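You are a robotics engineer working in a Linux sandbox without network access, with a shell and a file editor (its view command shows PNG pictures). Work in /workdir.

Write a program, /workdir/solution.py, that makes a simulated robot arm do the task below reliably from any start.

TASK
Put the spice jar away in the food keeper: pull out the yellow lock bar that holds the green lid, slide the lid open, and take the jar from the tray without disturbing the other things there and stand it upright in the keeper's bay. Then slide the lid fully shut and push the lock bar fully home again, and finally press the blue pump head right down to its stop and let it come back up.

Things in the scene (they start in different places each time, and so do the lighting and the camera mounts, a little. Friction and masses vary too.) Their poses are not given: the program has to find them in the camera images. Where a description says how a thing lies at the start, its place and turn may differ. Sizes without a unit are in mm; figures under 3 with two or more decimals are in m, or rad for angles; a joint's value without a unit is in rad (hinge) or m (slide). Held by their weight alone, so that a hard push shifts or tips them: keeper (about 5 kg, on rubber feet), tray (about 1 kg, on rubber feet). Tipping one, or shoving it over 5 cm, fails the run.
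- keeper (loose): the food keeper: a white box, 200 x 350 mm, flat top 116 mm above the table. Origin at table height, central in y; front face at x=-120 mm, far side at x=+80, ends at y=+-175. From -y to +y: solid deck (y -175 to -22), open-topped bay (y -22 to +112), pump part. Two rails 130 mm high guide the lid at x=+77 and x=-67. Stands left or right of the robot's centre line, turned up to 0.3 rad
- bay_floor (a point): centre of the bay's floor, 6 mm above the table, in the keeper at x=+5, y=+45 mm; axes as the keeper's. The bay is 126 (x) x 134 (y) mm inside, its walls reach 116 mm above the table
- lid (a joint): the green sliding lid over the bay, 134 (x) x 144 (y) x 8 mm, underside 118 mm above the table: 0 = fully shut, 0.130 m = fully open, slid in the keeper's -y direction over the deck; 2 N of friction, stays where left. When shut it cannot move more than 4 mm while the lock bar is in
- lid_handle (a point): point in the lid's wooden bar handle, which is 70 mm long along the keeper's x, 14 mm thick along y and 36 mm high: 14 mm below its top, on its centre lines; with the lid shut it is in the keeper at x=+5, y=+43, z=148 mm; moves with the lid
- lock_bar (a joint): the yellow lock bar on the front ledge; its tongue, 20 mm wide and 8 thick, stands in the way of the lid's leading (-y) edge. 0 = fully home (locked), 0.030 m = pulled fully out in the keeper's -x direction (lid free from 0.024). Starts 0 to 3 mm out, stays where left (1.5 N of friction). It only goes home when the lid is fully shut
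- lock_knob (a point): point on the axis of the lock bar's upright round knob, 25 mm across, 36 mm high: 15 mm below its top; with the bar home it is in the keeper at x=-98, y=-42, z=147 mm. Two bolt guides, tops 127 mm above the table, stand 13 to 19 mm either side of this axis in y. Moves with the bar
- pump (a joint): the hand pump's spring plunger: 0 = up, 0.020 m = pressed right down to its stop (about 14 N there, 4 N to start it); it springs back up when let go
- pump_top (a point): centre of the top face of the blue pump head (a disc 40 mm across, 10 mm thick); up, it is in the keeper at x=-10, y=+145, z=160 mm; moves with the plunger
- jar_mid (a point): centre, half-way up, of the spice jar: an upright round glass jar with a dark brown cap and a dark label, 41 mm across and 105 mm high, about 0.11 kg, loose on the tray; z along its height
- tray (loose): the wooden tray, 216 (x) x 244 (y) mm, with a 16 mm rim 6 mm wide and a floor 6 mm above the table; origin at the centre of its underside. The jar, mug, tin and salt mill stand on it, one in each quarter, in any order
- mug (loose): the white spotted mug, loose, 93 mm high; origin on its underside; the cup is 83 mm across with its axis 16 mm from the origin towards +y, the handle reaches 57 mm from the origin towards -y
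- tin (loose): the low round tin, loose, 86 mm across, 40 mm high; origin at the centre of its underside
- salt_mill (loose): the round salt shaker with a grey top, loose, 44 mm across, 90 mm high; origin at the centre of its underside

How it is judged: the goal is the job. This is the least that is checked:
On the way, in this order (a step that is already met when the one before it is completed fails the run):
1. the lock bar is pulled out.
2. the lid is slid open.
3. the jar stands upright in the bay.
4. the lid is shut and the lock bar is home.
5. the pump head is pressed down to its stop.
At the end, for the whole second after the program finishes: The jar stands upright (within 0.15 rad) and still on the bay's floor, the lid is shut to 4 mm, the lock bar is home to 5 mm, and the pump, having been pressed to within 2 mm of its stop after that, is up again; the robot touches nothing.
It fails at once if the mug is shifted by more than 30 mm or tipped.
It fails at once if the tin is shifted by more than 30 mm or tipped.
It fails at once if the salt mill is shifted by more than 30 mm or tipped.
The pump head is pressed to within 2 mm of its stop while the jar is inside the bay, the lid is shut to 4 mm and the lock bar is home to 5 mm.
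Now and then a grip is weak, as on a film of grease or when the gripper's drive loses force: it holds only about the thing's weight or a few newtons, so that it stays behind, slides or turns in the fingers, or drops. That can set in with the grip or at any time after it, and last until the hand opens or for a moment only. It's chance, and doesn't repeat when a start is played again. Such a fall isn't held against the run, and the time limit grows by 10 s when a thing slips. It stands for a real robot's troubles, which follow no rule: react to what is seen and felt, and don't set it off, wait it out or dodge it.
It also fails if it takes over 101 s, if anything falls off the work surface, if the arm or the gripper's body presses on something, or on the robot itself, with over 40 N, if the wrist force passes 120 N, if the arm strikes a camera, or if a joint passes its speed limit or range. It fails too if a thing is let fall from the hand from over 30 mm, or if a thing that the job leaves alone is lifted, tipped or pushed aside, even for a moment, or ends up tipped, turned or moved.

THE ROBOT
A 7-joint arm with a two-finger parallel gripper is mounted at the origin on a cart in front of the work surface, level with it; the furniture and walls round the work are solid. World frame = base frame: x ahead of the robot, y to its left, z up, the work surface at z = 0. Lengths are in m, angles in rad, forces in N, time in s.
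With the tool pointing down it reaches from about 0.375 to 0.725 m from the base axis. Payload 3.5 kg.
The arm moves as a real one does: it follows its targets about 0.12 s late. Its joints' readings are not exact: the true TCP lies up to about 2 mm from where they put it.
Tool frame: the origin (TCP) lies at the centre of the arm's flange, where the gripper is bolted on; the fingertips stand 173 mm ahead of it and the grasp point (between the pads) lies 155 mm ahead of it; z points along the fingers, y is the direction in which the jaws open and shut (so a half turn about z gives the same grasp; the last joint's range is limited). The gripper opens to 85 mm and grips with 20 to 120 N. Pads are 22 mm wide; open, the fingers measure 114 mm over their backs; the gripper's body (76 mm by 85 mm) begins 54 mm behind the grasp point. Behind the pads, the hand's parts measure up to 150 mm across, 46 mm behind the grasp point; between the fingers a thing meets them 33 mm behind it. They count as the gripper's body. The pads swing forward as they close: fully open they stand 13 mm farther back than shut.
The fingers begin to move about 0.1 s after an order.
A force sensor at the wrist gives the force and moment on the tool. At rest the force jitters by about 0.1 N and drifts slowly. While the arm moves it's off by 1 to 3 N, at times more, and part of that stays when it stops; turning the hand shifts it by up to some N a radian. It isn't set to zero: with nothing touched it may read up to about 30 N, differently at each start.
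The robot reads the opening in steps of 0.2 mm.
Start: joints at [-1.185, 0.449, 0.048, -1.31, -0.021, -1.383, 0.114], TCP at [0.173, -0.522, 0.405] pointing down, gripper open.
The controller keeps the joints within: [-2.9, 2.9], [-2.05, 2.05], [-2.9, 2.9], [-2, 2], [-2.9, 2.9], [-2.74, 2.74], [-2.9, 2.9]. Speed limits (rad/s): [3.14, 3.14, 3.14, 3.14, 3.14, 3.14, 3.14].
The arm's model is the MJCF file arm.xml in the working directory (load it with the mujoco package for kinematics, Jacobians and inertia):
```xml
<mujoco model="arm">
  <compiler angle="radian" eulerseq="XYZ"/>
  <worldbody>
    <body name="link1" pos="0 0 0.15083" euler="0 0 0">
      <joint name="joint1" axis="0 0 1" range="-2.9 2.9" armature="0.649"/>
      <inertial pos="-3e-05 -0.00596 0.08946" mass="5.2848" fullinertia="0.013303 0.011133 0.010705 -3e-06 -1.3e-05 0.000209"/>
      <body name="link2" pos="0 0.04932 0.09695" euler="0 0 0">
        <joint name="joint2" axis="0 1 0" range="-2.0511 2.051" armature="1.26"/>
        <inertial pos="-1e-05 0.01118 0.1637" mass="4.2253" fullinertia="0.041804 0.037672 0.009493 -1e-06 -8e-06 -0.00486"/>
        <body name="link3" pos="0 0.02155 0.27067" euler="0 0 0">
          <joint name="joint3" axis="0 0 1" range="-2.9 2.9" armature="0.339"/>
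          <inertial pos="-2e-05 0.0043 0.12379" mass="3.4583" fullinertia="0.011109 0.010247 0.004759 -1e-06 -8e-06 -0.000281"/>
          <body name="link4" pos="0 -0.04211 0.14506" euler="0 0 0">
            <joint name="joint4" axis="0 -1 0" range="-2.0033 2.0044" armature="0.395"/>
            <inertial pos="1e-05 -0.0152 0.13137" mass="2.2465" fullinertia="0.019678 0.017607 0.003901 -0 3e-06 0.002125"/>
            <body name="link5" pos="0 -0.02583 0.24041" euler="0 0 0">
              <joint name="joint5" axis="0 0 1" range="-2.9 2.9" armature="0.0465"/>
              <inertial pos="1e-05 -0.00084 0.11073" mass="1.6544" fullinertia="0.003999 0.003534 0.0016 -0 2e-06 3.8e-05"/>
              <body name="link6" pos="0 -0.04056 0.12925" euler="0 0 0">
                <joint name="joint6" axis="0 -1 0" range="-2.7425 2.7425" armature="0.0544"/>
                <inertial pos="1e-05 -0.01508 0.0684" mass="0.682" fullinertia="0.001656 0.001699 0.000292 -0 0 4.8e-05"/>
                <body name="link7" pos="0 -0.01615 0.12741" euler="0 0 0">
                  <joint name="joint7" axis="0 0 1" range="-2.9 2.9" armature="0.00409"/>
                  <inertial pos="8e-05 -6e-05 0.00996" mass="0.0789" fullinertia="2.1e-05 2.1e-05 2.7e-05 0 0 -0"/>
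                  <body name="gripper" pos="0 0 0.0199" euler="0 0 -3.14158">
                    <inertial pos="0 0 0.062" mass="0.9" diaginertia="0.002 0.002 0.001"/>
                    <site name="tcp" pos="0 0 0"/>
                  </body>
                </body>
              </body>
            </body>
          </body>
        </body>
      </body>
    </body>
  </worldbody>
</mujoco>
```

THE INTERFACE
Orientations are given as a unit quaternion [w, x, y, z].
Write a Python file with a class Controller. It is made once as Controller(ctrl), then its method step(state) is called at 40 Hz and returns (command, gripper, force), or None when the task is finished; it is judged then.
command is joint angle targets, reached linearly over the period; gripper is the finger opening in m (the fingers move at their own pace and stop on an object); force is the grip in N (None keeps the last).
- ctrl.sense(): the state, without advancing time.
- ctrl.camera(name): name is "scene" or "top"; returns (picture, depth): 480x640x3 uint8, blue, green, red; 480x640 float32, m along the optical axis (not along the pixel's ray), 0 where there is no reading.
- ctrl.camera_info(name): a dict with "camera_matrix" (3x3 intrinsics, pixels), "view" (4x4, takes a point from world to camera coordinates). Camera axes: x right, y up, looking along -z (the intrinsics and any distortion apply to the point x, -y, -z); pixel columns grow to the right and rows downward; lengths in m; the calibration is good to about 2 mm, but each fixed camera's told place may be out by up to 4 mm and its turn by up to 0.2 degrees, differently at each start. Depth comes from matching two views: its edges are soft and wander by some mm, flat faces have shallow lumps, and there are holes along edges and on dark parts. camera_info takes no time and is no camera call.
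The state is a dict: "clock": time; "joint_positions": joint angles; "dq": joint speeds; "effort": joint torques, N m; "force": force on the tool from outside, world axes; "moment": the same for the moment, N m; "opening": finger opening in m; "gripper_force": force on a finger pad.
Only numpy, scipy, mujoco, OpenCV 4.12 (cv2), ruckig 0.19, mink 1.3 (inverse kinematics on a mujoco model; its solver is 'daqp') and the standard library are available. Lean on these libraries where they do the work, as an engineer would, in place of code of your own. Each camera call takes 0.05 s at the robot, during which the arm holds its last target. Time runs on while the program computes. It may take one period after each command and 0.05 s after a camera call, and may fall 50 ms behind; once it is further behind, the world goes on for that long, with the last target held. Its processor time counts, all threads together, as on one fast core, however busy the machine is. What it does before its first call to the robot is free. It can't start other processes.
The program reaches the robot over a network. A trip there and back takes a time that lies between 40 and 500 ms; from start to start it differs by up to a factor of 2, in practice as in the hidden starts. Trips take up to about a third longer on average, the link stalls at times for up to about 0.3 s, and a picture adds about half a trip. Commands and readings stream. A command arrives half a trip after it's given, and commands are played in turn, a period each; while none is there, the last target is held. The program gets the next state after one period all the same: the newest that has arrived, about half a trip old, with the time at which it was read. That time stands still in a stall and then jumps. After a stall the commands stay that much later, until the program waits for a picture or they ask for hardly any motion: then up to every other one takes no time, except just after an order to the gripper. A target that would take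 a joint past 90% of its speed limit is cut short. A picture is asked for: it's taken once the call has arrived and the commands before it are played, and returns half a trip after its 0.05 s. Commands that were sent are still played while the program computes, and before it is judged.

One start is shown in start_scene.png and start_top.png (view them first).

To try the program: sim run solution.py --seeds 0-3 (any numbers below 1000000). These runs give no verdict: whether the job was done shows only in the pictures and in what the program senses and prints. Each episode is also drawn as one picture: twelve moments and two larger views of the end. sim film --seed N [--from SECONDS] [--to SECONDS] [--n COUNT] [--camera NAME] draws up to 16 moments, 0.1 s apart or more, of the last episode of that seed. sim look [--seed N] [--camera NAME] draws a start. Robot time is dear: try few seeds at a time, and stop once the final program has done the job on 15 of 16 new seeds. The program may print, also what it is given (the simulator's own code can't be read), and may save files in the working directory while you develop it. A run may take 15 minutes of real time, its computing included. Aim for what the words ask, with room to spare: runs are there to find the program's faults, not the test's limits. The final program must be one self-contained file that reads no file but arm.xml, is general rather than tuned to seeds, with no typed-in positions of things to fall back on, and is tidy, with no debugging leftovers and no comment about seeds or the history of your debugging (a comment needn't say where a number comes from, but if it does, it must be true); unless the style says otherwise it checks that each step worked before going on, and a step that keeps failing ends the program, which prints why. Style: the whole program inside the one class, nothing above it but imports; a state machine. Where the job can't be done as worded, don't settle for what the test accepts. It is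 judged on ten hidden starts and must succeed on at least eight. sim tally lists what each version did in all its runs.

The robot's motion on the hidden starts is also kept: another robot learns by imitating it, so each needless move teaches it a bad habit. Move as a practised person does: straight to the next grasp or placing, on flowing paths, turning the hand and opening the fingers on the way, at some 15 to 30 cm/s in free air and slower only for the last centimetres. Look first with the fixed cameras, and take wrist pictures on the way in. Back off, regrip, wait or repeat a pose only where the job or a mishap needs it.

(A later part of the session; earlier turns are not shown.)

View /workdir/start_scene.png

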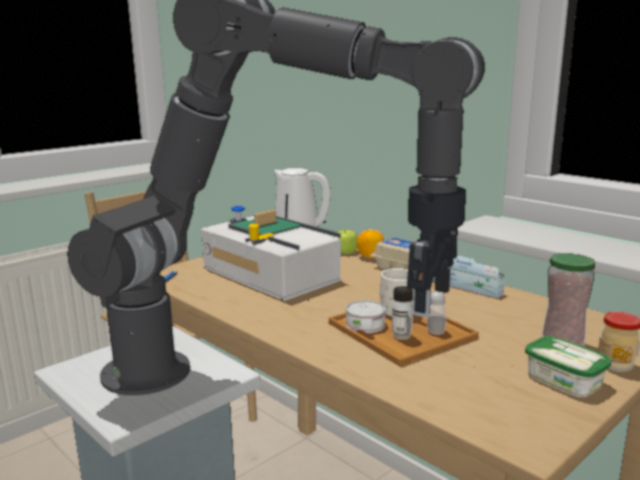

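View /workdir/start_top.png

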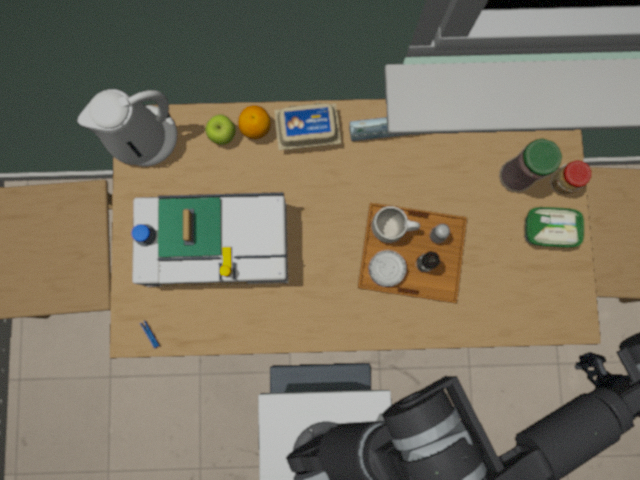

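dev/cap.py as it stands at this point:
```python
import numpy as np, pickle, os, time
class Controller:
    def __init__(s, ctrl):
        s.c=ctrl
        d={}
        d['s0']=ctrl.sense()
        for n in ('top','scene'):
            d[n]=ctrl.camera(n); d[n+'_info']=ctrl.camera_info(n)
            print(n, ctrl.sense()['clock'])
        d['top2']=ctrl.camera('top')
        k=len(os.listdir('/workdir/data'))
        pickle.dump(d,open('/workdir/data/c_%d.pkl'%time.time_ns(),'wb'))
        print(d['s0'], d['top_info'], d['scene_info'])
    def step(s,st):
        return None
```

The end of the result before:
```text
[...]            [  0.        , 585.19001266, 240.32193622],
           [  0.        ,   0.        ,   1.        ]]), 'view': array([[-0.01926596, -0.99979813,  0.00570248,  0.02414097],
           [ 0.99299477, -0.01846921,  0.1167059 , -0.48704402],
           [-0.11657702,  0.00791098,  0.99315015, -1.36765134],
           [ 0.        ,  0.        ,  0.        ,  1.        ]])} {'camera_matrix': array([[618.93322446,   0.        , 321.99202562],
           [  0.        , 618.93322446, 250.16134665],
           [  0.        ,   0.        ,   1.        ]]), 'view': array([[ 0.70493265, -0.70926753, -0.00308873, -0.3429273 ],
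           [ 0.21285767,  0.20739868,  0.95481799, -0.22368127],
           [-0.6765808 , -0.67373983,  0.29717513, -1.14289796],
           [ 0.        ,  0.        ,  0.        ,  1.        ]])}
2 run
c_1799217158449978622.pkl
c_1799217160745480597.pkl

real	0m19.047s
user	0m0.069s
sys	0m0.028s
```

```bash
cd /workdir; sim run dev/cap.py --seeds 2-11 | grep -E "seed|top 0|scene 0"; i=0; for f in $(ls data/c_*.pkl); do mv $f data/s$i.pkl; i=$((i+1)); done; ls data
cat > dev/v.py <<'E'
import pickle,numpy as np,cv2
def cloud(d,n):
    img,dep=d[n]; K=d[n+'_info']['camera_matrix']; V=np.linalg.inv(d[n+'_info']['view'])
    v,u=np.mgrid[:480,:640]
    p=np.stack([(u-K[0,2])/K[0,0]*dep,-(v-K[1,2])/K[1,1]*dep,-dep],-1)
    return img,p@V[:3,:3].T+V[:3,3],dep>0
if __name__=='__main__':
    ims=[];hs=[]
    for i in range(12):
        d=pickle.load(open(f'data/s{i}.pkl','rb'))
        img,P,ok=cloud(d,'top')
        ims.append(img[140:350,90:530])
        h=cv2.applyColorMap(np.clip((P[...,2]+.01)/.18*255,0,255).astype('u1'),cv2.COLORMAP_TURBO);h[~ok]=0
        hs.append(h[140:350,90:530])
    g=lambda a:np.vstack([np.hstack(a[i*3:i*3+3]) for i in range(4)])
    cv2.imwrite('pics/a.png',g(ims));cv2.imwrite('pics/b.png',g(hs))
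    cv2.imwrite('pics/c.png',cv2.resize(np.vstack([ims[0],hs[0]]),None,fx=3.2,fy=3.2,interpolation=cv2.INTER_NEAREST))
E
python dev/v.py
```

View /workdir/pics/a.png

View /workdir/pics/b.png

View /workdir/pics/c.png

```text
seed 2: ran (2.02 s)
    top 0.2417
    scene 0.4583
seed 3: ran (2.15 s)
    top 0.2083
    scene 0.4667
seed 4: ran (2.13 s)
    top 0.2083
    scene 0.4583
seed 5: ran (2.04 s)
    top 0.1167
    scene 0.5
seed 6: ran (1.93 s)
    top 0.1417
    scene 0.3917
seed 7: ran (2.21 s)
    top 0.2083
    scene 0.5333
seed 8: ran (2.09 s)
    top 0.2
    scene 0.4583
seed 9: ran (2.2 s)
    top 0.2083
    scene 0.5
seed 10: ran (2.01 s)
    top 0.1833
    scene 0.4167
seed 11: ran (1.93 s)
    top 0.15
    scene 0.3667
s0.pkl
s1.pkl
s10.pkl
s11.pkl
s2.pkl
s3.pkl
s4.pkl
s5.pkl
s6.pkl
s7.pkl
s8.pkl
s9.pkl
```

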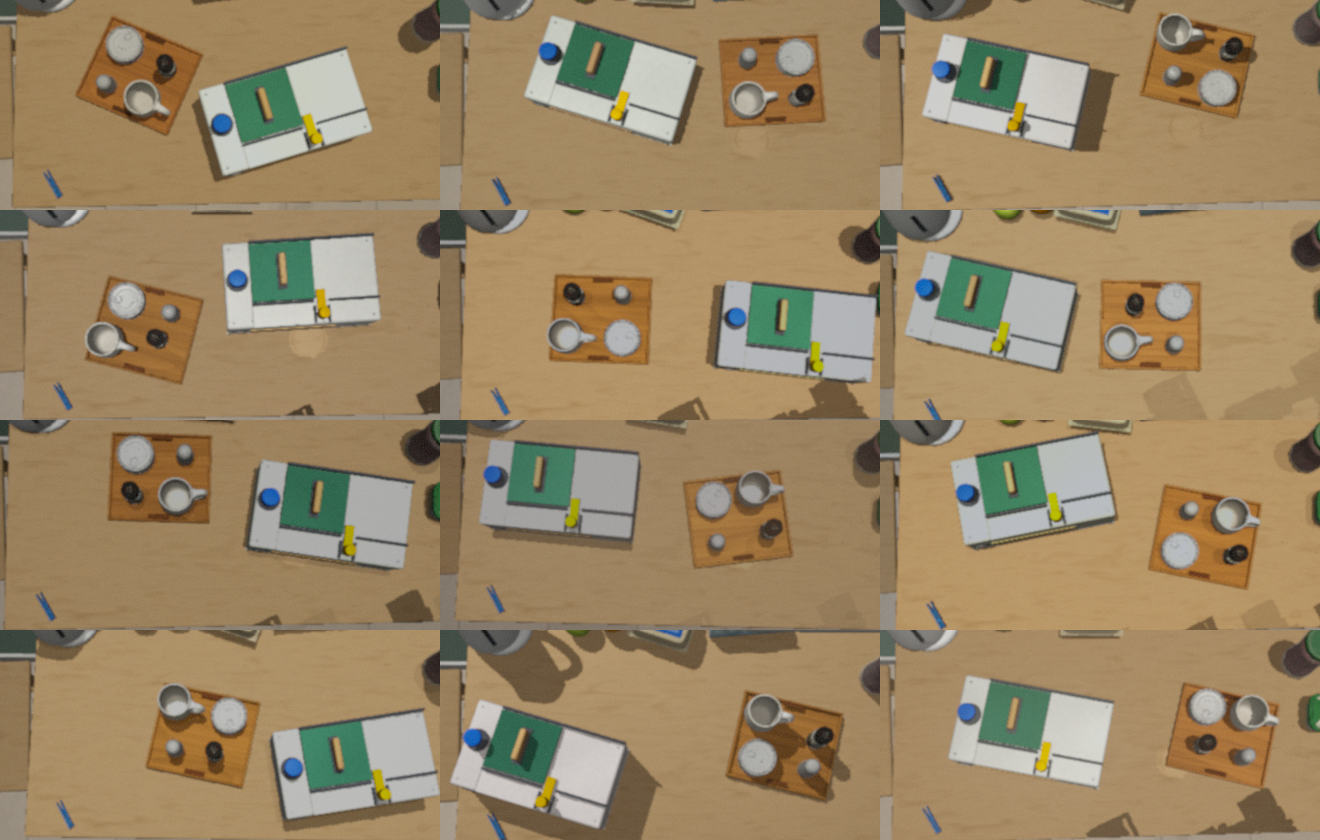

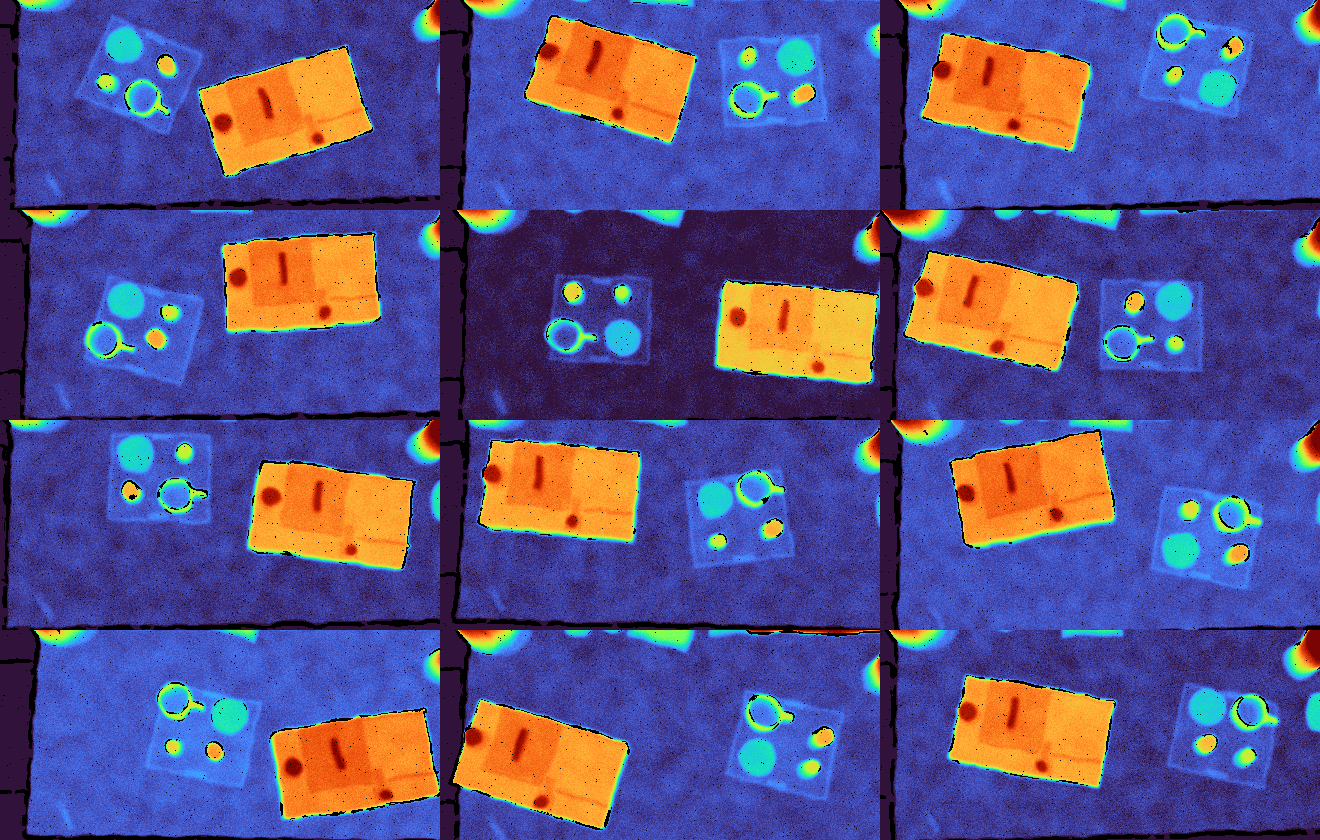

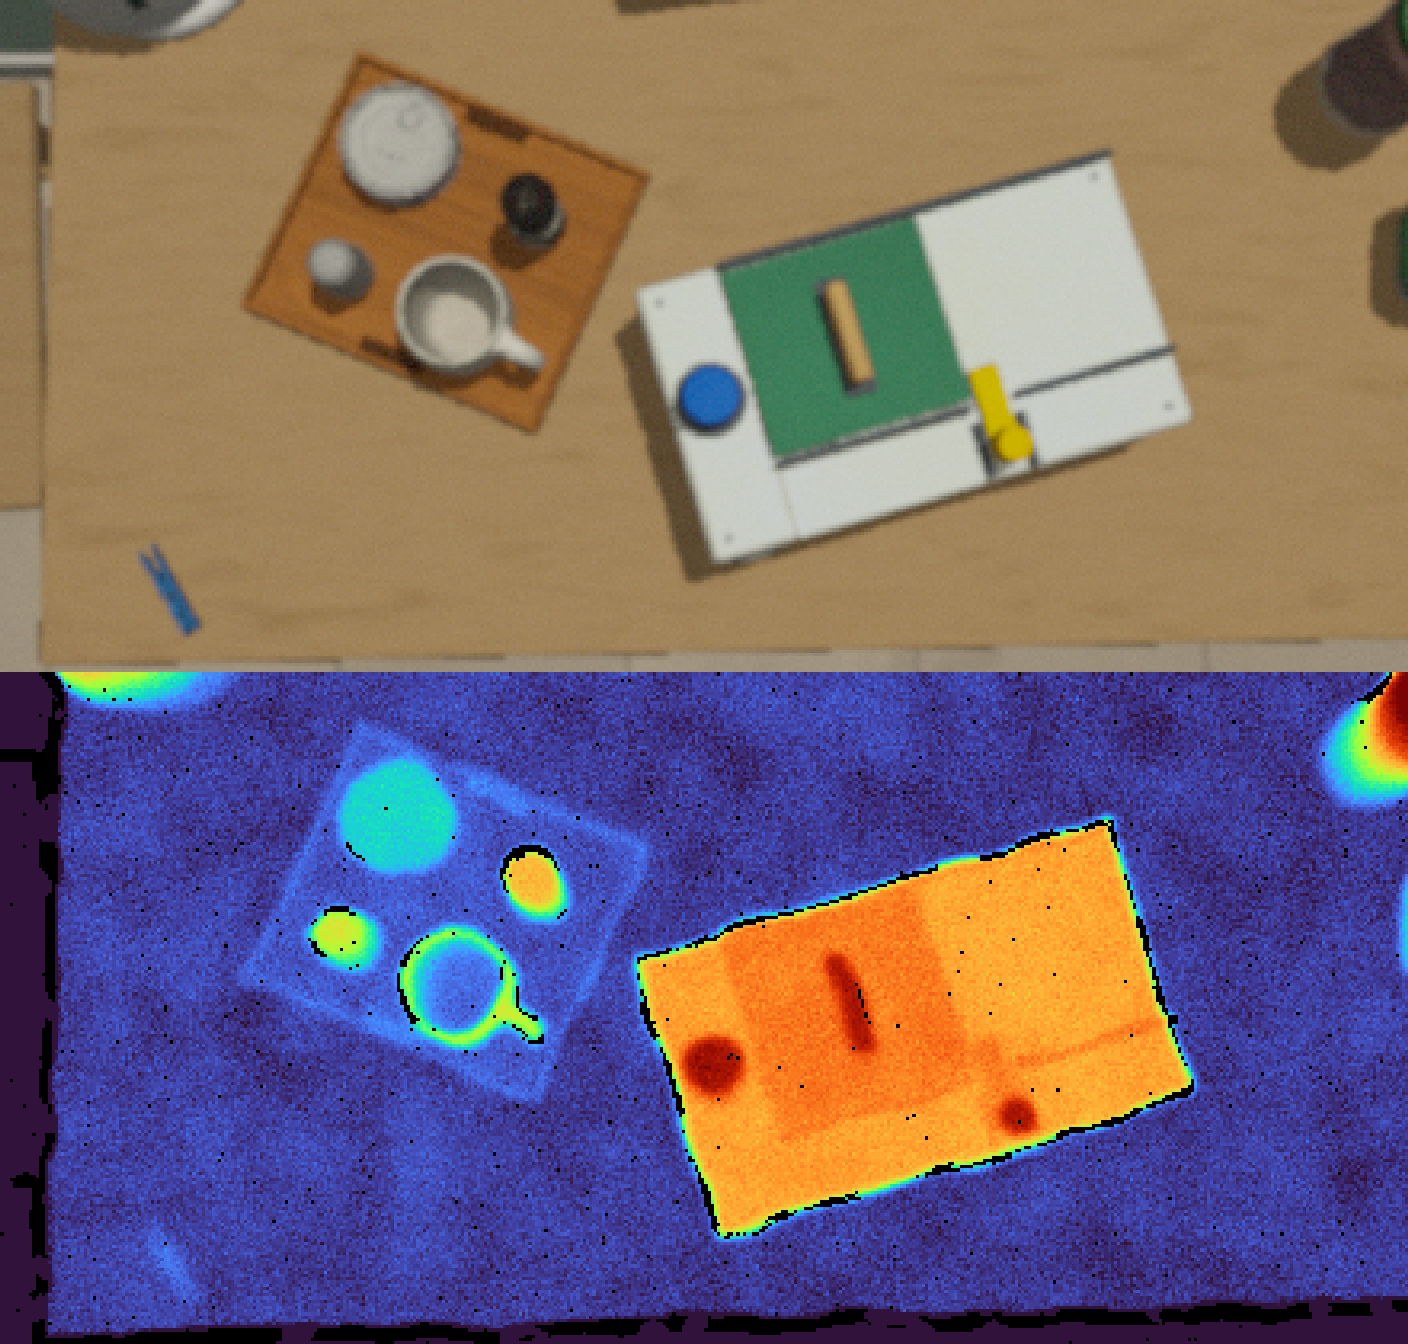

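```bash
cd /workdir; cat > dev/v2.py <<'E'
import sys; sys.path.insert(0,'dev')
from v import *
np.set_printoptions(precision=4,suppress=True)
T=[];S=[]
for i in range(12):
    d=pickle.load(open(f'data/s{i}.pkl','rb'))
    for n in('top','scene'):
        img,P,ok=cloud(d,n)
        m=ok&(abs(P[...,2])<.02)&(P[...,0]>.33)&(P[...,0]<.85)&(abs(P[...,1])<.55)
        p=P[m];w=np.ones(len(p),bool)
        for t in(.01,.006,.005,.005):
            A=np.c_[p[:,0]-.55,p[:,1],np.ones(len(p))]
            c=np.linalg.lstsq(A[w],p[w,2],rcond=None)[0];r=p[:,2]-A@c;w=abs(r)<t
        print(i,n,'tilt deg',np.degrees(c[:2]),'z mm %.1f rms %.1f'%(c[2]*1e3,r[w].std()*1e3),np.linalg.inv(d[n+'_info']['view'])[:3,3])
    img,P,ok=cloud(d,'top')
    m=ok&(abs(P[...,2]-.108)<.015)&(img.max(-1)<70)&(abs(P[...,0]-.55)<.2)&(abs(P[...,1])<.42)
    m=cv2.morphologyEx(m.astype('u1'),cv2.MORPH_CLOSE,np.ones((3,3)))
    m=cv2.morphologyEx(m,cv2.MORPH_OPEN,np.ones((6,6)))
    n,l,st,c=cv2.connectedComponentsWithStats(m);k=1+st[1:,4].argmax();u,v=c[k].astype(int)
    h=cv2.applyColorMap(np.clip((P[...,2]+.01)/.18*255,0,255).astype('u1'),cv2.COLORMAP_TURBO);h[~ok]=0
    g=lambda a:cv2.resize(a,(220,220),interpolation=cv2.INTER_CUBIC)
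    pw=np.median(P[(l==k)&ok],0);pw[2]=.06
    q=d['scene_info']['view']@np.r_[pw,1];q=d['scene_info']['camera_matrix']@(q[:3]*[1,-1,-1]);us,vs=(q[:2]/q[2]).astype(int)
    gam=lambda a:(255*(a/255)**.6).astype('u1')
    T.append(np.vstack([g(gam(img[v-22:v+22,u-22:u+22])),g(h[v-22:v+22,u-22:u+22]),g(gam(d['scene'][0][vs-35:vs+35,us-35:us+35]))]))
cv2.imwrite('pics/a.png',np.vstack([np.hstack(T[:6]),np.hstack(T[6:])]))
E
python dev/v2.py
```

View /workdir/pics/a.png

```text
0 top tilt deg [-0.0687  0.1584] z mm 0.9 rms 2.5 [0.3247 0.026  1.415 ]
0 scene tilt deg [-0.0604  0.0959] z mm 0.9 rms 1.9 [-0.4839 -0.9669  0.5522]
1 top tilt deg [ 0.0312 -0.0408] z mm 5.5 rms 2.5 [0.3224 0.0374 1.4179]
1 scene tilt deg [0.0483 0.1268] z mm 5.1 rms 2.1 [-0.4992 -0.9847  0.5476]
2 top tilt deg [0.1787 0.0815] z mm 5.8 rms 2.6 [0.3092 0.0194 1.4416]
2 scene tilt deg [0.4912 0.223 ] z mm 2.3 rms 2.1 [-0.5032 -0.9866  0.5581]
3 top tilt deg [-0.1388 -0.1139] z mm 2.2 rms 2.6 [0.3247 0.0188 1.437 ]
3 scene tilt deg [-0.0547  0.0811] z mm -0.9 rms 2.2 [-0.4943 -0.9753  0.5623]
4 top tilt deg [-0.1427  0.0257] z mm -8.5 rms 2.6 [0.3002 0.025  1.4419]
4 scene tilt deg [-0.0465 -0.0592] z mm 1.5 rms 2.1 [-0.4933 -0.9583  0.5497]
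5 top tilt deg [-0.1428 -0.0148] z mm -1.2 rms 2.5 [0.3264 0.0245 1.4125]
5 scene tilt deg [-0.1025  0.0855] z mm -0.3 rms 2.0 [-0.4876 -0.9639  0.572 ]
6 top tilt deg [0.2175 0.072 ] z mm 0.3 rms 2.5 [0.3265 0.0359 1.4112]
6 scene tilt deg [0.0869 0.0941] z mm -2.6 rms 2.1 [-0.5126 -0.9796  0.5458]
7 top tilt deg [ 0.12   -0.0844] z mm 1.0 rms 2.6 [0.3089 0.0058 1.4413]
7 scene tilt deg [0.1173 0.0426] z mm 4.2 rms 2.1 [-0.482  -0.9585  0.5732]
8 top tilt deg [-0.1147 -0.0077] z mm 5.5 rms 2.6 [0.2991 0.0324 1.4318]
8 scene tilt deg [ 0.2268 -0.127 ] z mm 0.7 rms 2.1 [-0.5152 -0.9664  0.5691]
9 top tilt deg [-0.0746 -0.0285] z mm 8.7 rms 2.6 [0.2966 0.0191 1.4379]
9 scene tilt deg [0.1417 0.1396] z mm 4.4 rms 2.1 [-0.5015 -0.9536  0.5491]
10 top tilt deg [-0.1726 -0.0654] z mm 2.4 rms 2.5 [0.3022 0.0236 1.4121]
10 scene tilt deg [-0.1974 -0.0577] z mm -2.9 rms 2.1 [-0.5115 -0.9614  0.57  ]
11 top tilt deg [-0.1159  0.1508] z mm -0.1 rms 2.6 [0.3127 0.0225 1.4449]
11 scene tilt deg [0.0984 0.1341] z mm 4.1 rms 2.2 [-0.5124 -0.9653  0.547 ]
```

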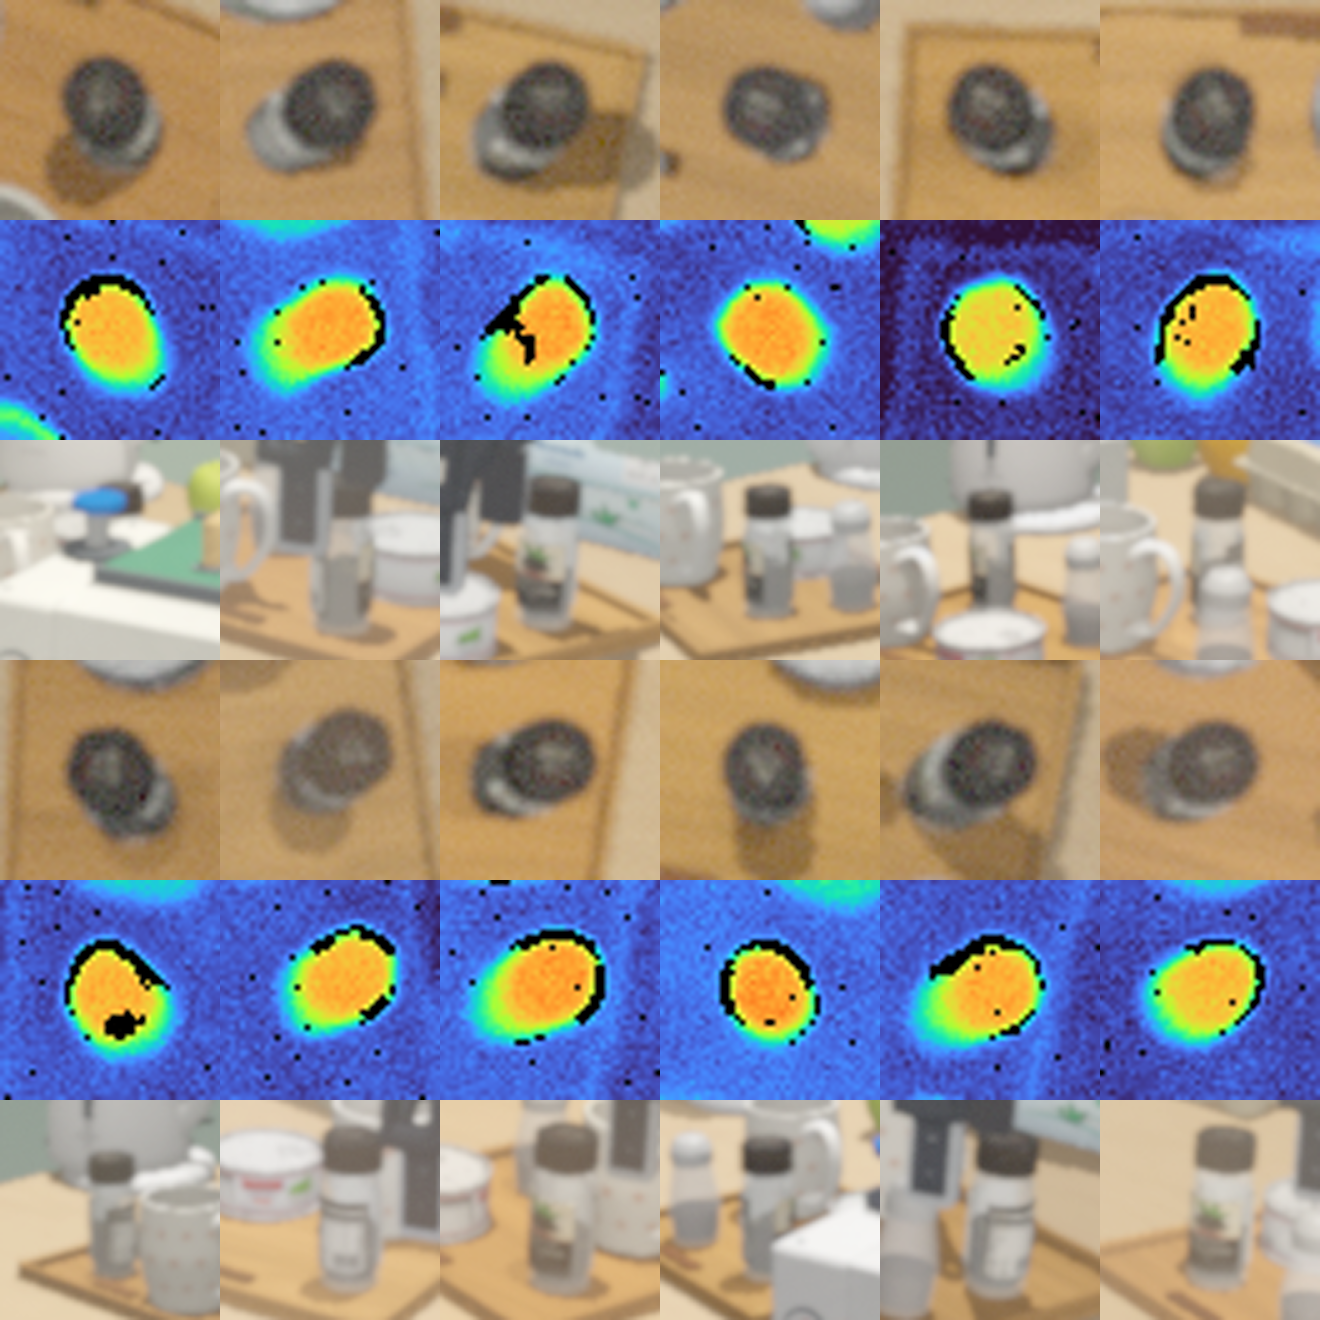

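```bash
cd /workdir; cat > dev/p.py <<'E'
import pickle,numpy as np,cv2,time
from types import SimpleNamespace as NS
from scipy.spatial.transform import Rotation
from scipy.optimize import least_squares
np.set_printoptions(precision=4,suppress=True)
def look(d,n):
    img,dep=d[n];K=d[n+'_info']['camera_matrix'];T=np.linalg.inv(d[n+'_info']['view'])
    R=T[:3,:3]*[1,-1,-1];eye=T[:3,3]
    v,u=np.mgrid[:480,:640]
    rays=np.stack([u,v,np.ones_like(u)],-1)@np.linalg.inv(K).T
    p=(rays*dep[...,None])[::3,::3].reshape(-1,3)@R.T+eye
    p=p[(abs(p[:,2])<.02)&(np.hypot(p[:,0],p[:,1])>.35)&(p[:,0]>.3)&(np.hypot(p[:,0],p[:,1])<.9)]
    A=np.c_[p[:,:2]-eye[:2],np.ones(len(p))];w=np.ones(len(p),bool)
    for t in(.01,.006,.005,.005):
        c=np.linalg.lstsq(A[w],p[w,2],rcond=None)[0];w=abs(p[:,2]-A@c)<t
    R=Rotation.from_rotvec([-c[1],c[0],0]).as_matrix()@R
    scale=eye[2]/(eye[2]-c[2])
    P=(rays*(dep*scale)[...,None])@R.T+eye;P[dep==0]=np.nan
    return NS(img=img,P=P,K=K,R=R,eye=eye)
def flat(v,c,z,half,yaw=0):
    cs,sn=np.cos(yaw),np.sin(yaw)
    B=np.array([[cs,-sn],[sn,cs]])*1e-3
    M=np.zeros((3,3));M[:2,:2]=B;M[:,2]=np.r_[c-B@[half,half],z]-v.eye
    return cv2.warpPerspective(v.img,v.K@v.R.T@M,(2*half+1,)*2,flags=cv2.INTER_LINEAR|cv2.WARP_INVERSE_MAP)
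def blob(v,mask):
    m=cv2.morphologyEx(mask.astype('u1'),cv2.MORPH_CLOSE,np.ones((3,3)))
    n,l,st,c=cv2.connectedComponentsWithStats(m);k=1+st[1:,4].argmax()
    return np.nanmean(v.P[l==k],0),st[k,4]
def hue(img,lo,hi,s=90):
    return cv2.inRange(cv2.cvtColor(img,cv2.COLOR_BGR2HSV),(lo,s,30),(hi,255,255))>0
def disc(v,c,z,r,f,reach=15):
    half=int(r*1e3)+reach+6
    a=cv2.GaussianBlur(f(flat(v,c,z,half).astype('f4')),(0,0),1)
    away=np.arctan2(*(c-v.eye[:2])[::-1]);k=np.zeros((2*(half-reach)+1,)*2,'f4')
    y,x=np.mgrid[:len(k),:len(k)]-(half-reach);d=np.hypot(x,y)-r*1e3
    k=(-d*np.exp(-d*d/4.5)*(np.cos(np.arctan2(y,x)-away)>-.3)).astype('f4');k-=k.mean()
    s=cv2.matchTemplate(a,k,cv2.TM_CCORR)
    s=cv2.resize(s,None,fx=5,fy=5,interpolation=cv2.INTER_CUBIC)
    _,m,_,l=cv2.minMaxLoc(s)
    return c+((np.array(l)-2)/5-reach)*1e-3,m/abs(k).sum()
if __name__=='__main__':
  out=[]
  for i in range(12):
    d=pickle.load(open(f'data/s{i}.pkl','rb'))
    t=time.time();v=look(d,'top');t1=time.time()-t
    z=v.P[...,2]
    lid,a=blob(v,hue(v.img,55,90)&(abs(z-.126)<.012))
    near=np.hypot(*(v.P[...,:2]-lid[:2]).transpose(2,0,1))<.17
    pump,a2=blob(v,hue(v.img,98,120,120)&near&(z>.14))
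    knob,a3=blob(v,hue(v.img,22,35,170)&near&(z>.145))
    p=flat(v,lid[:2],.126,110).astype('f4');g=p[...,1]-p[...,2];g=cv2.GaussianBlur(g,(0,0),1)
    lev=np.median(g[70:150,70:150])
    cs=max(cv2.findContours((g>lev/2).astype('u1'),cv2.RETR_EXTERNAL,cv2.CHAIN_APPROX_NONE)[0],key=cv2.contourArea)[:,0]-110.
    y0=np.arctan2(*(pump-lid)[1::-1])-np.arctan2(102,-15)
    def res(x):
        q=(cs-x[:2])@np.array([[np.cos(x[2]),-np.sin(x[2])],[np.sin(x[2]),np.cos(x[2])]])
        return (abs(q)-x[3:]).max(1)
    x=least_squares(res,[0,0,y0,67,72],loss='cauchy').x
    yaw=x[2];Rk=np.array([[np.cos(yaw),-np.sin(yaw)],[np.sin(yaw),np.cos(yaw)]])
    o=lid[:2]+x[:2]*1e-3-Rk@[.005,.043]
    pc,s1=disc(v,pump[:2],.160,.020,lambda a:a[...,0]-a[...,2])
    kc,s2=disc(v,knob[:2],.162,.0125,lambda a:a[...,2]-a[...,0])
    loc=lambda p:(Rk.T@(p[:2]-o))*1e3
    m=(abs(z-.108)<.012)&(v.img.max(-1)<80)&(np.hypot(v.P[...,0],v.P[...,1])<.78)&(v.P[...,0]>.3)&(abs(v.P[...,1])<.42)
    jar,a4=blob(v,cv2.morphologyEx(m.astype('u1'),cv2.MORPH_OPEN,np.ones((4,4))))
    rs=[(r,)+disc(v,jar[:2],.110,r,lambda a:-a[...,2]) for r in np.arange(.015,.022,.0005)]
    r,jc,sj=max(rs,key=lambda a:a[2])
    print(i,'o',o,'yaw %.3f'%yaw,'lid',x[3:].round(1),'pump',loc(pc).round(1),'knob',loc(kc).round(1),'jar',jc,'r',round(r,4),((jc-jar[:2])*1e3).round(1),'z %.3f %.3f'%(lid[2],jar[2]),'R %.3f %.3f'%(np.hypot(*jc),np.hypot(*(o+Rk@[-.128,-.042]))),a4, v.eye[0].round(4))
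    f=flat(v,o,.126,190,yaw);out.append(f[:,50:290])
  cv2.imwrite('pics/a.png',np.vstack([np.hstack(out[:6]),np.hstack(out[6:])]))
E
python dev/p.py
```

View /workdir/pics/a.png

```text
0 o [ 0.4732 -0.1196] yaw 0.271 lid [65.7 69.6] pump [-11.1 145. ] knob [-98.7 -41. ] jar [0.5684 0.1435] r 0.0195 [6.6 5.4] z 0.126 0.107 R 0.586 0.410 165 0.3247
1 o [0.5798 0.149 ] yaw -0.293 lid [66.3 69.7] pump [-11.6 144. ] knob [-100.3  -41.7] jar [ 0.5294 -0.287 ] r 0.0195 [4.4 0.4] z 0.126 0.106 R 0.602 0.468 193 0.3224
2 o [0.5399 0.2379] yaw -0.246 lid [66.7 70.4] pump [-11.1 144.9] knob [-98.8 -42.4] jar [ 0.6122 -0.2888] r 0.0185 [5.2 4.4] z 0.126 0.106 R 0.677 0.465 133 0.3092
3 o [ 0.5778 -0.1497] yaw 0.051 lid [66.7 69.5] pump [-12.9 145.4] knob [-99.3 -41.3] jar [0.4342 0.1836] r 0.0195 [5.4 5.2] z 0.126 0.109 R 0.471 0.494 195 0.3247
4 o [ 0.4721 -0.2884] yaw -0.129 lid [66.4 70. ] pump [-12.  145.8] knob [-100.1  -40.1] jar [0.5527 0.2307] r 0.0205 [3.4 2.4] z 0.126 0.107 R 0.599 0.462 184 0.3002
5 o [0.5469 0.2597] yaw -0.256 lid [66.2 69.9] pump [-11.1 143.2] knob [-99.2 -42.5] jar [ 0.5352 -0.0607] r 0.019 [3.4 1.6] z 0.125 0.109 R 0.539 0.483 164 0.3264
6 o [ 0.5133 -0.2481] yaw -0.162 lid [66.6 69.8] pump [-12.3 145.7] knob [-99.5 -40.9] jar [0.5542 0.2084] r 0.019 [2.2 3.4] z 0.126 0.109 R 0.592 0.466 146 0.3265
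7 o [0.5761 0.2561] yaw -0.074 lid [66.6 70.1] pump [-11.3 144.1] knob [-100.2  -43.1] jar [ 0.4765 -0.2369] r 0.02 [4.6 0.4] z 0.126 0.108 R 0.532 0.498 188 0.3089
8 o [0.6035 0.1776] yaw 0.173 lid [66.9 69.9] pump [-12.4 144.4] knob [-101.1  -42. ] jar [ 0.4216 -0.2937] r 0.0195 [3.6 0.4] z 0.126 0.108 R 0.514 0.498 196 0.2991
9 o [ 0.4476 -0.2578] yaw 0.165 lid [66.4 69.9] pump [-11.3 145.7] knob [-98.8 -40.6] jar [0.4562 0.0598] r 0.019 [4.6 4.2] z 0.126 0.107 R 0.460 0.459 144 0.2966
10 o [0.4584 0.2978] yaw -0.283 lid [66.7 70.4] pump [-10.8 144. ] knob [-98.6 -42.5] jar [ 0.5088 -0.3377] r 0.019 [6.2 1.4] z 0.126 0.107 R 0.611 0.437 174 0.3022
11 o [0.5201 0.1586] yaw -0.210 lid [65.8 69.4] pump [-10.9 143.7] knob [-98.4 -42.2] jar [ 0.4624 -0.2425] r 0.0195 [ 6.6 -0.6] z 0.126 0.105 R 0.522 0.412 142 0.3127
```

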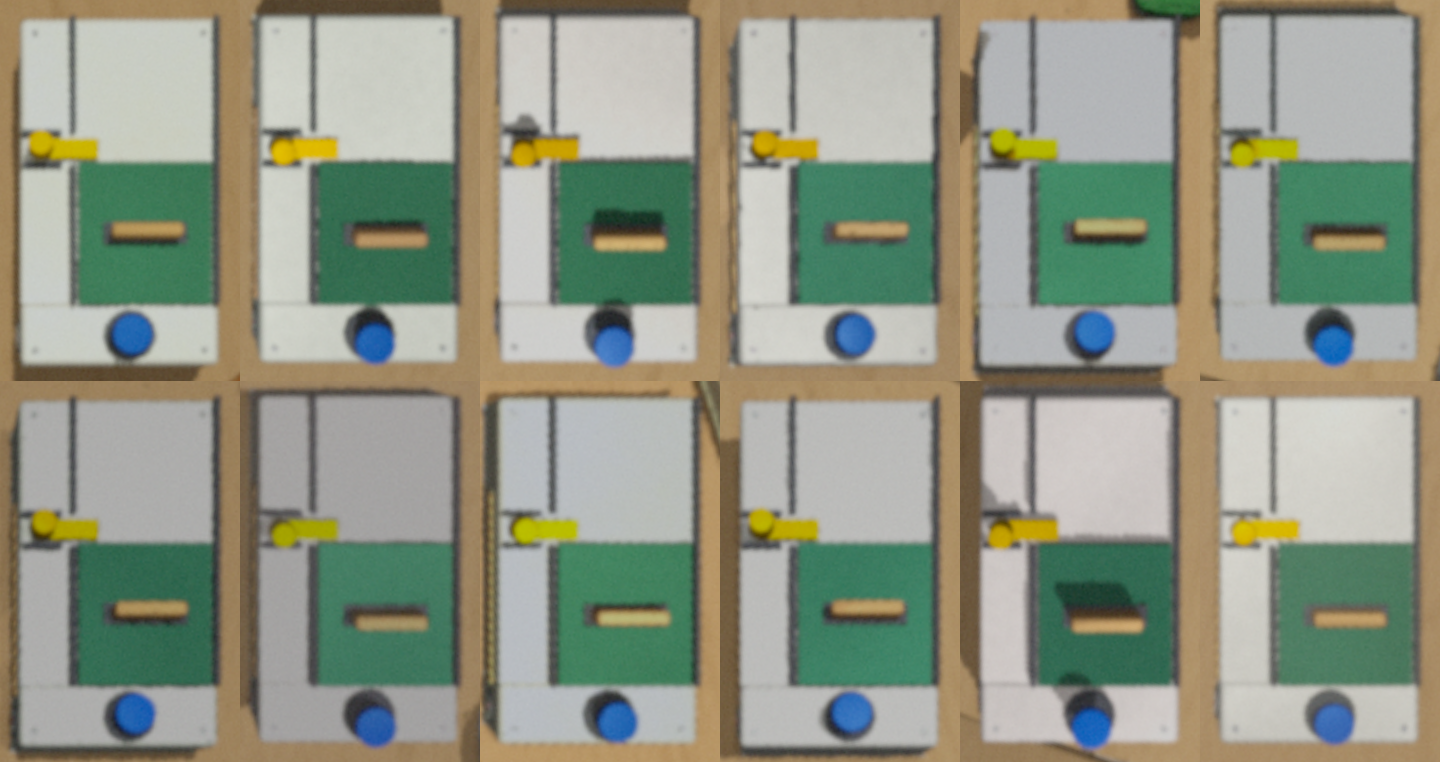

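```bash
cd /workdir; cat > dev/exp1.py <<'E'
import sys,pickle; sys.path.insert(0,'/workdir/dev')
import numpy as np,cv2,mujoco,mink,ruckig
from scipy.spatial.transform import Rotation
from scipy.optimize import least_squares
from p import look,flat,blob,hue,disc
class Controller:
    DT=.025
    def __init__(s,c):
        s.c=c;s.m=mujoco.MjModel.from_xml_path('arm.xml');s.ik=mink.Configuration(s.m);s.fk=mink.Configuration(s.m)
        s.task=mink.FrameTask('tcp','site',1.,.5,lm_damping=1e-4);s.post=mink.PostureTask(s.m,[0,0,.02,0,.02,0,0]);s.post.set_target(np.zeros(7))
        s.lim=[mink.ConfigurationLimit(s.m)]
        s.g=None;s.log=[];s.open=.085;s.force=25;s.tag='';s.pics=[]
    def meas(s):
        s.fk.update(s.st['joint_positions']);T=s.fk.get_transform_frame_to_world('tcp','site').as_matrix()
        return np.r_[T[:3,3]+.155*T[:3,2],np.arctan2(T[1,1],T[0,1])]
    def step(s,st):
        s.st=st
        if s.g is None: s.ik.update(st['joint_positions']);s.pose=s.meas();s.g=s.run()
        try: next(s.g)
        except StopIteration:
            pickle.dump((s.log,s.pics),open('/workdir/data/log.pkl','wb'));return None
        c,n=np.cos(s.pose[3]),np.sin(s.pose[3]);R=np.array([[-n,c,0],[c,n,0],[0,0,-1.]])
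        s.task.set_target(mink.SE3.from_rotation_and_translation(mink.SO3.from_matrix(R),s.pose[:3]-.155*R[:,2]))
        for _ in range(2): s.ik.integrate_inplace(mink.solve_ik(s.ik,[s.task,s.post],s.DT,'daqp',damping=1e-5,limits=s.lim),s.DT)
        s.log.append(dict(st,cmd=s.pose.copy(),meas=s.meas(),q=s.ik.q.copy(),tag=s.tag,o=s.open))
        return s.ik.q.copy(),s.open,s.force
    def prof(s,d,v,a=.8):
        if d<1e-5: return np.ones(1)
        i=ruckig.InputParameter(1);i.target_position=[d];i.max_velocity=[v];i.max_acceleration=[a];i.max_jerk=[a*6];t=ruckig.Trajectory(1);ruckig.Ruckig(1).calculate(i,t)
        return np.array([t.at_time(min(x,t.duration))[0][0]/d for x in np.arange(s.DT,t.duration+s.DT,s.DT)])
    def line(s,g,v):
        a=s.pose.copy();g=np.array(g)
        for f in s.prof(max(np.linalg.norm(g[:3]-a[:3]),abs(g[3]-a[3])*.15),v): s.pose=a+f*(g-a);yield
    def wait(s,t):
        for _ in range(int(t/s.DT)): yield
    def creep(s,d,v,L,F):
        f0=s.st['force'];x=0
        while x<L and -(s.st['force']-f0)@d<F: s.pose=s.pose+np.r_[d*v*s.DT,0];x+=v*s.DT;yield
    def pic(s):
        d={}
        for n in('top','scene'): d[n]=s.c.camera(n);d[n+'_info']=s.c.camera_info(n)
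        s.pics.append(d);return d
    def run(s):
        v=look(s.pic(),'top');z=v.P[...,2]
        lid,a=blob(v,hue(v.img,55,90)&(abs(z-.126)<.012))
        near=np.hypot(*(v.P[...,:2]-lid[:2]).transpose(2,0,1))<.17
        pump,a2=blob(v,hue(v.img,98,120,120)&near&(z>.14))
        p=flat(v,lid[:2],.126,110).astype('f4');g=cv2.GaussianBlur(p[...,1]-p[...,2],(0,0),1)
        cs=max(cv2.findContours((g>np.median(g[70:150,70:150])/2).astype('u1'),cv2.RETR_EXTERNAL,cv2.CHAIN_APPROX_NONE)[0],key=cv2.contourArea)[:,0]-110.
        rot=lambda a:np.array([[np.cos(a),-np.sin(a)],[np.sin(a),np.cos(a)]])
        x=least_squares(lambda x:(abs((cs-x[:2])@rot(x[2]))-x[3:]).max(1),[0,0,np.arctan2(*(pump-lid)[1::-1])-np.arctan2(102,-15),67,72],loss='cauchy').x
        yaw=x[2];o=lid[:2]+x[:2]*1e-3-rot(yaw)@[.005,.043]
        m=(abs(z-.108)<.012)&(v.img.max(-1)<80)&(np.hypot(v.P[...,0],v.P[...,1])<.78)&(v.P[...,0]>.3)&(abs(v.P[...,1])<.42)
        jar,_=blob(v,cv2.morphologyEx(m.astype('u1'),cv2.MORPH_OPEN,np.ones((5,5))));jar,_=disc(v,jar[:2],.110,.019,lambda a:-a[...,2])
        s.pics.append((o,yaw,jar))
        X=np.r_[rot(yaw)[:,0],0];Y=np.r_[rot(yaw)[:,1],0];Z=np.array([0,0,1.])
        def K(x,y,z,a):
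            a=yaw+a;a+=np.pi*np.round((s.pose[3]-a)/np.pi);return np.r_[o+rot(yaw)@[x,y],z,a]
        print(s.pose,o,yaw,jar)
        s.tag='go';s.open=.055
        yield from s.line(K(-.104,-.042,.22,0),.3);yield from s.line(K(-.104,-.042,.152,0),.15)
        s.tag='grip';s.open=0;yield from s.wait(1.2);s.pic()
        s.tag='pull';yield from s.line(K(-.118,-.042,.152,0),.08)
        s.tag='creep';yield from s.creep(-X,.012,.022,8);s.tag='hold';yield from s.wait(.8)
        s.tag='rel';s.open=.05;yield from s.wait(.7)
        s.tag='go';yield from s.line(s.pose+[0,0,.05,0],.15);yield from s.line(K(.005,.037,.2,np.pi/2),.3);yield from s.line(K(.005,.037,.152,np.pi/2),.15)
        s.tag='grip';s.open=0;yield from s.wait(1.2)
        s.tag='pull';yield from s.line(K(.005,-.077,.152,np.pi/2),.15)
        s.tag='creep';yield from s.creep(-Y,.012,.022,8);s.tag='hold';yield from s.wait(.8);s.pic()
        s.tag='rel';s.open=.04;yield from s.wait(.7)
        s.tag='go';yield from s.line(s.pose+[0,0,.05,0],.15);s.open=0;yield from s.line(K(-.01,.145,.2,np.pi/2),.3);yield from s.line(K(-.01,.145,.184,np.pi/2),.1)
        s.tag='creep';yield from s.creep(-Z,.015,.034,20);s.tag='hold';yield from s.wait(.6)
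        s.tag='go';yield from s.line(s.pose+[0,0,.06,0],.15);s.open=.065
        g=np.r_[jar,.21,s.pose[3]];yield from s.line(g,.3);g[2]=.092;yield from s.line(g,.15)
        s.tag='grip';s.force=50;s.open=0;yield from s.wait(1.2);s.pic()
        s.tag='lift';yield from s.line(g+[0,0,.18,0],.25);yield from s.wait(.5);s.pic()
        yield from s.line(K(.005,.048,.27,0),.3);yield from s.line(K(.005,.048,.1,0),.2)
        s.tag='creep';yield from s.creep(-Z,.012,.014,6);s.tag='hold';yield from s.wait(.6)
        s.tag='rel';s.open=.055;yield from s.wait(.7)
        s.tag='go';yield from s.line(s.pose+[0,0,.11,0],.2);yield from s.line(K(.005,-.087,.2,np.pi/2),.3);yield from s.wait(.4);s.pic()
E
sim run dev/exp1.py --seeds 0
cat > dev/pl.py <<'E'
import pickle,numpy as np,sys
np.set_printoptions(precision=1,suppress=True,linewidth=200,floatmode='fixed')
L,pics=pickle.load(open('data/log.pkl','rb'));o,yaw,jar=pics[1]
R=np.array([[np.cos(yaw),-np.sin(yaw),0],[np.sin(yaw),np.cos(yaw),0],[0,0,1]])
for i,l in enumerate(L):
    if i%(12 if l['tag'] in('go','lift') else 4)==0:
        k=lambda p:(p[:3]-np.r_[o,0])@R*1e3
        print(i,'%.2f'%l['clock'],l['tag'],k(l['cmd']),k(l['meas']),(l['force']-L[0]['force'])@R,'%.0f %.1f %.1f'%(l['o']*1e3,l['opening']*1e3,l['gripper_force']))
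E
python dev/pl.py
```

```text
seed 0: stopped at 13.55 s: the force at the wrist passed 120 N (13.55 s, 0.22 s of it while the program computed)
  peaks (forces smoothed over 0.04 s; joint_speed as a share of its limit): {'wrist_N': 126.67, 'joint_speed': 1.09}
  printed:
    [ 0.1731 -0.5214  0.2486 -2.8218] [0.5798 0.149 ] -0.29301729879077254 [ 0.5296 -0.2877]
seed 0 drawn, picture: /workdir/pics/film_13_0.png
1 run
Traceback (most recent call last):
  File "/workdir/dev/pl.py", line 3, in <module>
    L,pics=pickle.load(open('data/log.pkl','rb'));o,yaw,jar=pics[1]
                       ~~~~^^^^^^^^^^^^^^^^^^^^^
FileNotFoundError: [Errno 2] No such file or directory: 'data/log.pkl'
```

View /workdir/pics/film_13_0.png

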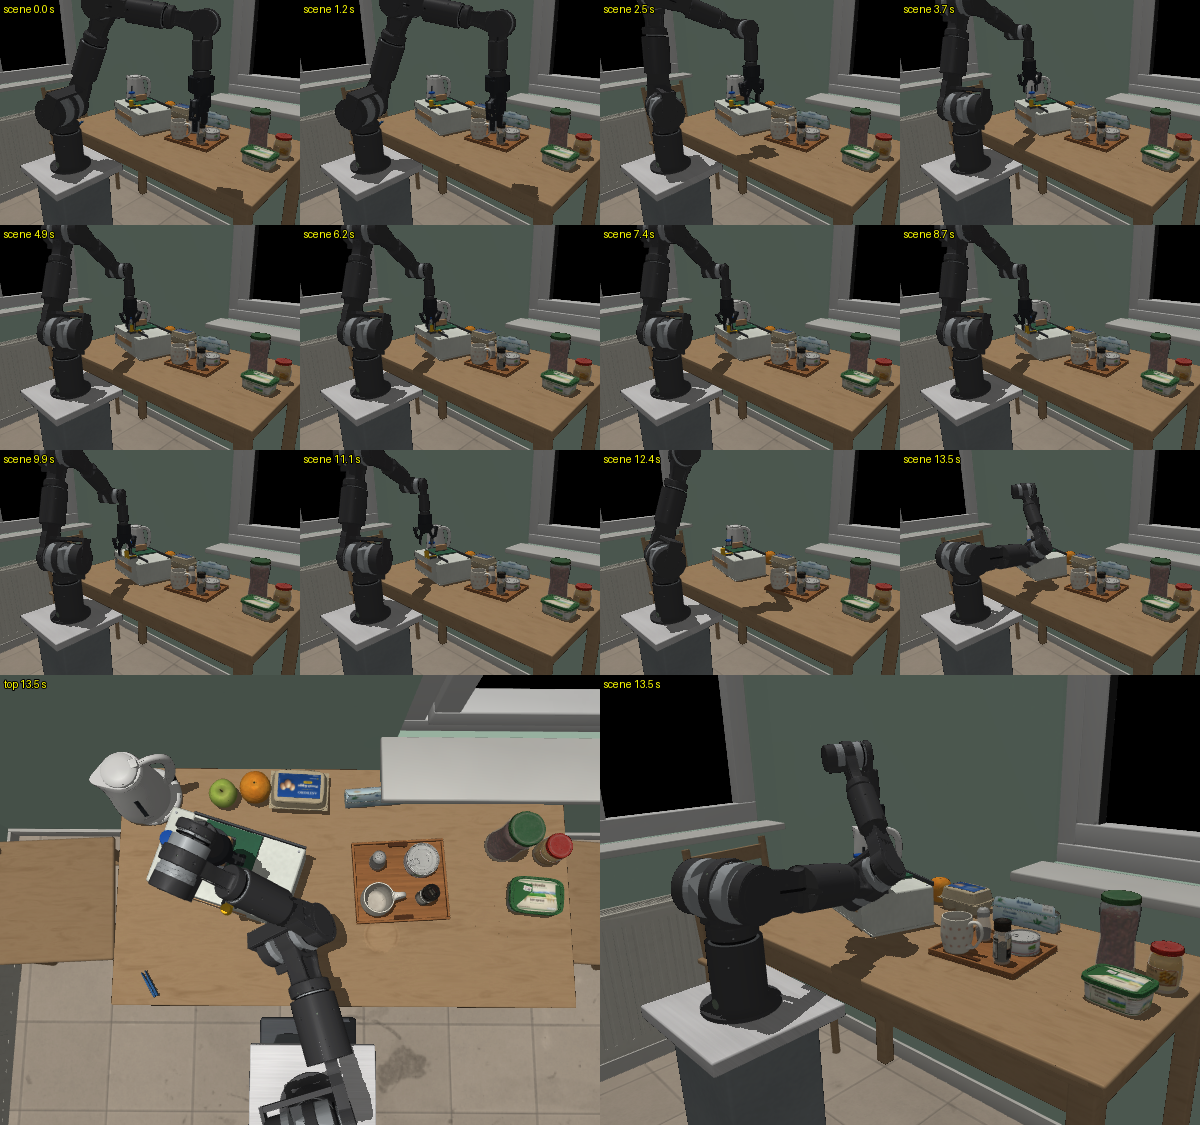

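```bash
cd /workdir; python - <<'E'
s=open('dev/exp1.py').read()
s=s.replace("a=yaw+a;a+=np.pi*np.round((s.pose[3]-a)/np.pi);return np.r_[o+rot(yaw)@[x,y],z,a]",
"p=o+rot(yaw)@[x,y];a=yaw+a;mid=np.arctan2(p[1],p[0])-np.pi/2+.1\n            a=min((b for b in a+np.pi*np.arange(-3,3) if abs(b-mid)<2.4),key=lambda b:abs(b-s.pose[3])+.1*abs(b-mid));return np.r_[p,z,a]")
s=s.replace("        return s.ik.q.copy()","        if len(s.log)%80==0: pickle.dump((s.log,s.pics[:2]),open('/workdir/data/log.pkl','wb'))\n        return s.ik.q.copy()")
open('dev/exp1.py','w').write(s)
E
cat > dev/mock1.py <<'E'
import pickle,numpy as np,sys
sys.path.insert(0,'dev')
from exp1 import Controller
d=pickle.load(open('data/s1.pkl','rb'))
class C:
    camera=lambda s,n:d[n]
    camera_info=lambda s,n:d[n+'_info']
c=Controller(C());st=dict(d['s0']);Q=[]
while (r:=c.step(st)) is not None:
    st=dict(st,joint_positions=r[0]);Q.append(r[0])
Q=np.array(Q);print(len(Q)/40,Q.min(0),Q.max(0),abs(np.diff(Q,axis=0)).max(0)*40)
E
python dev/mock1.py
```

```text
[ 0.1731 -0.5214  0.2486 -2.8218] [0.5798 0.149 ] -0.29301729879077254 [ 0.5296 -0.2877]
38.45 [-1.1523  0.0482 -0.     -1.8769 -0.     -1.5646 -0.8795] [ 0.5228  0.8504  0.0001 -0.7884  0.     -1.0425  2.3131] [0.8128 0.5022 0.0026 0.8004 0.0012 0.605  2.0878]
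```

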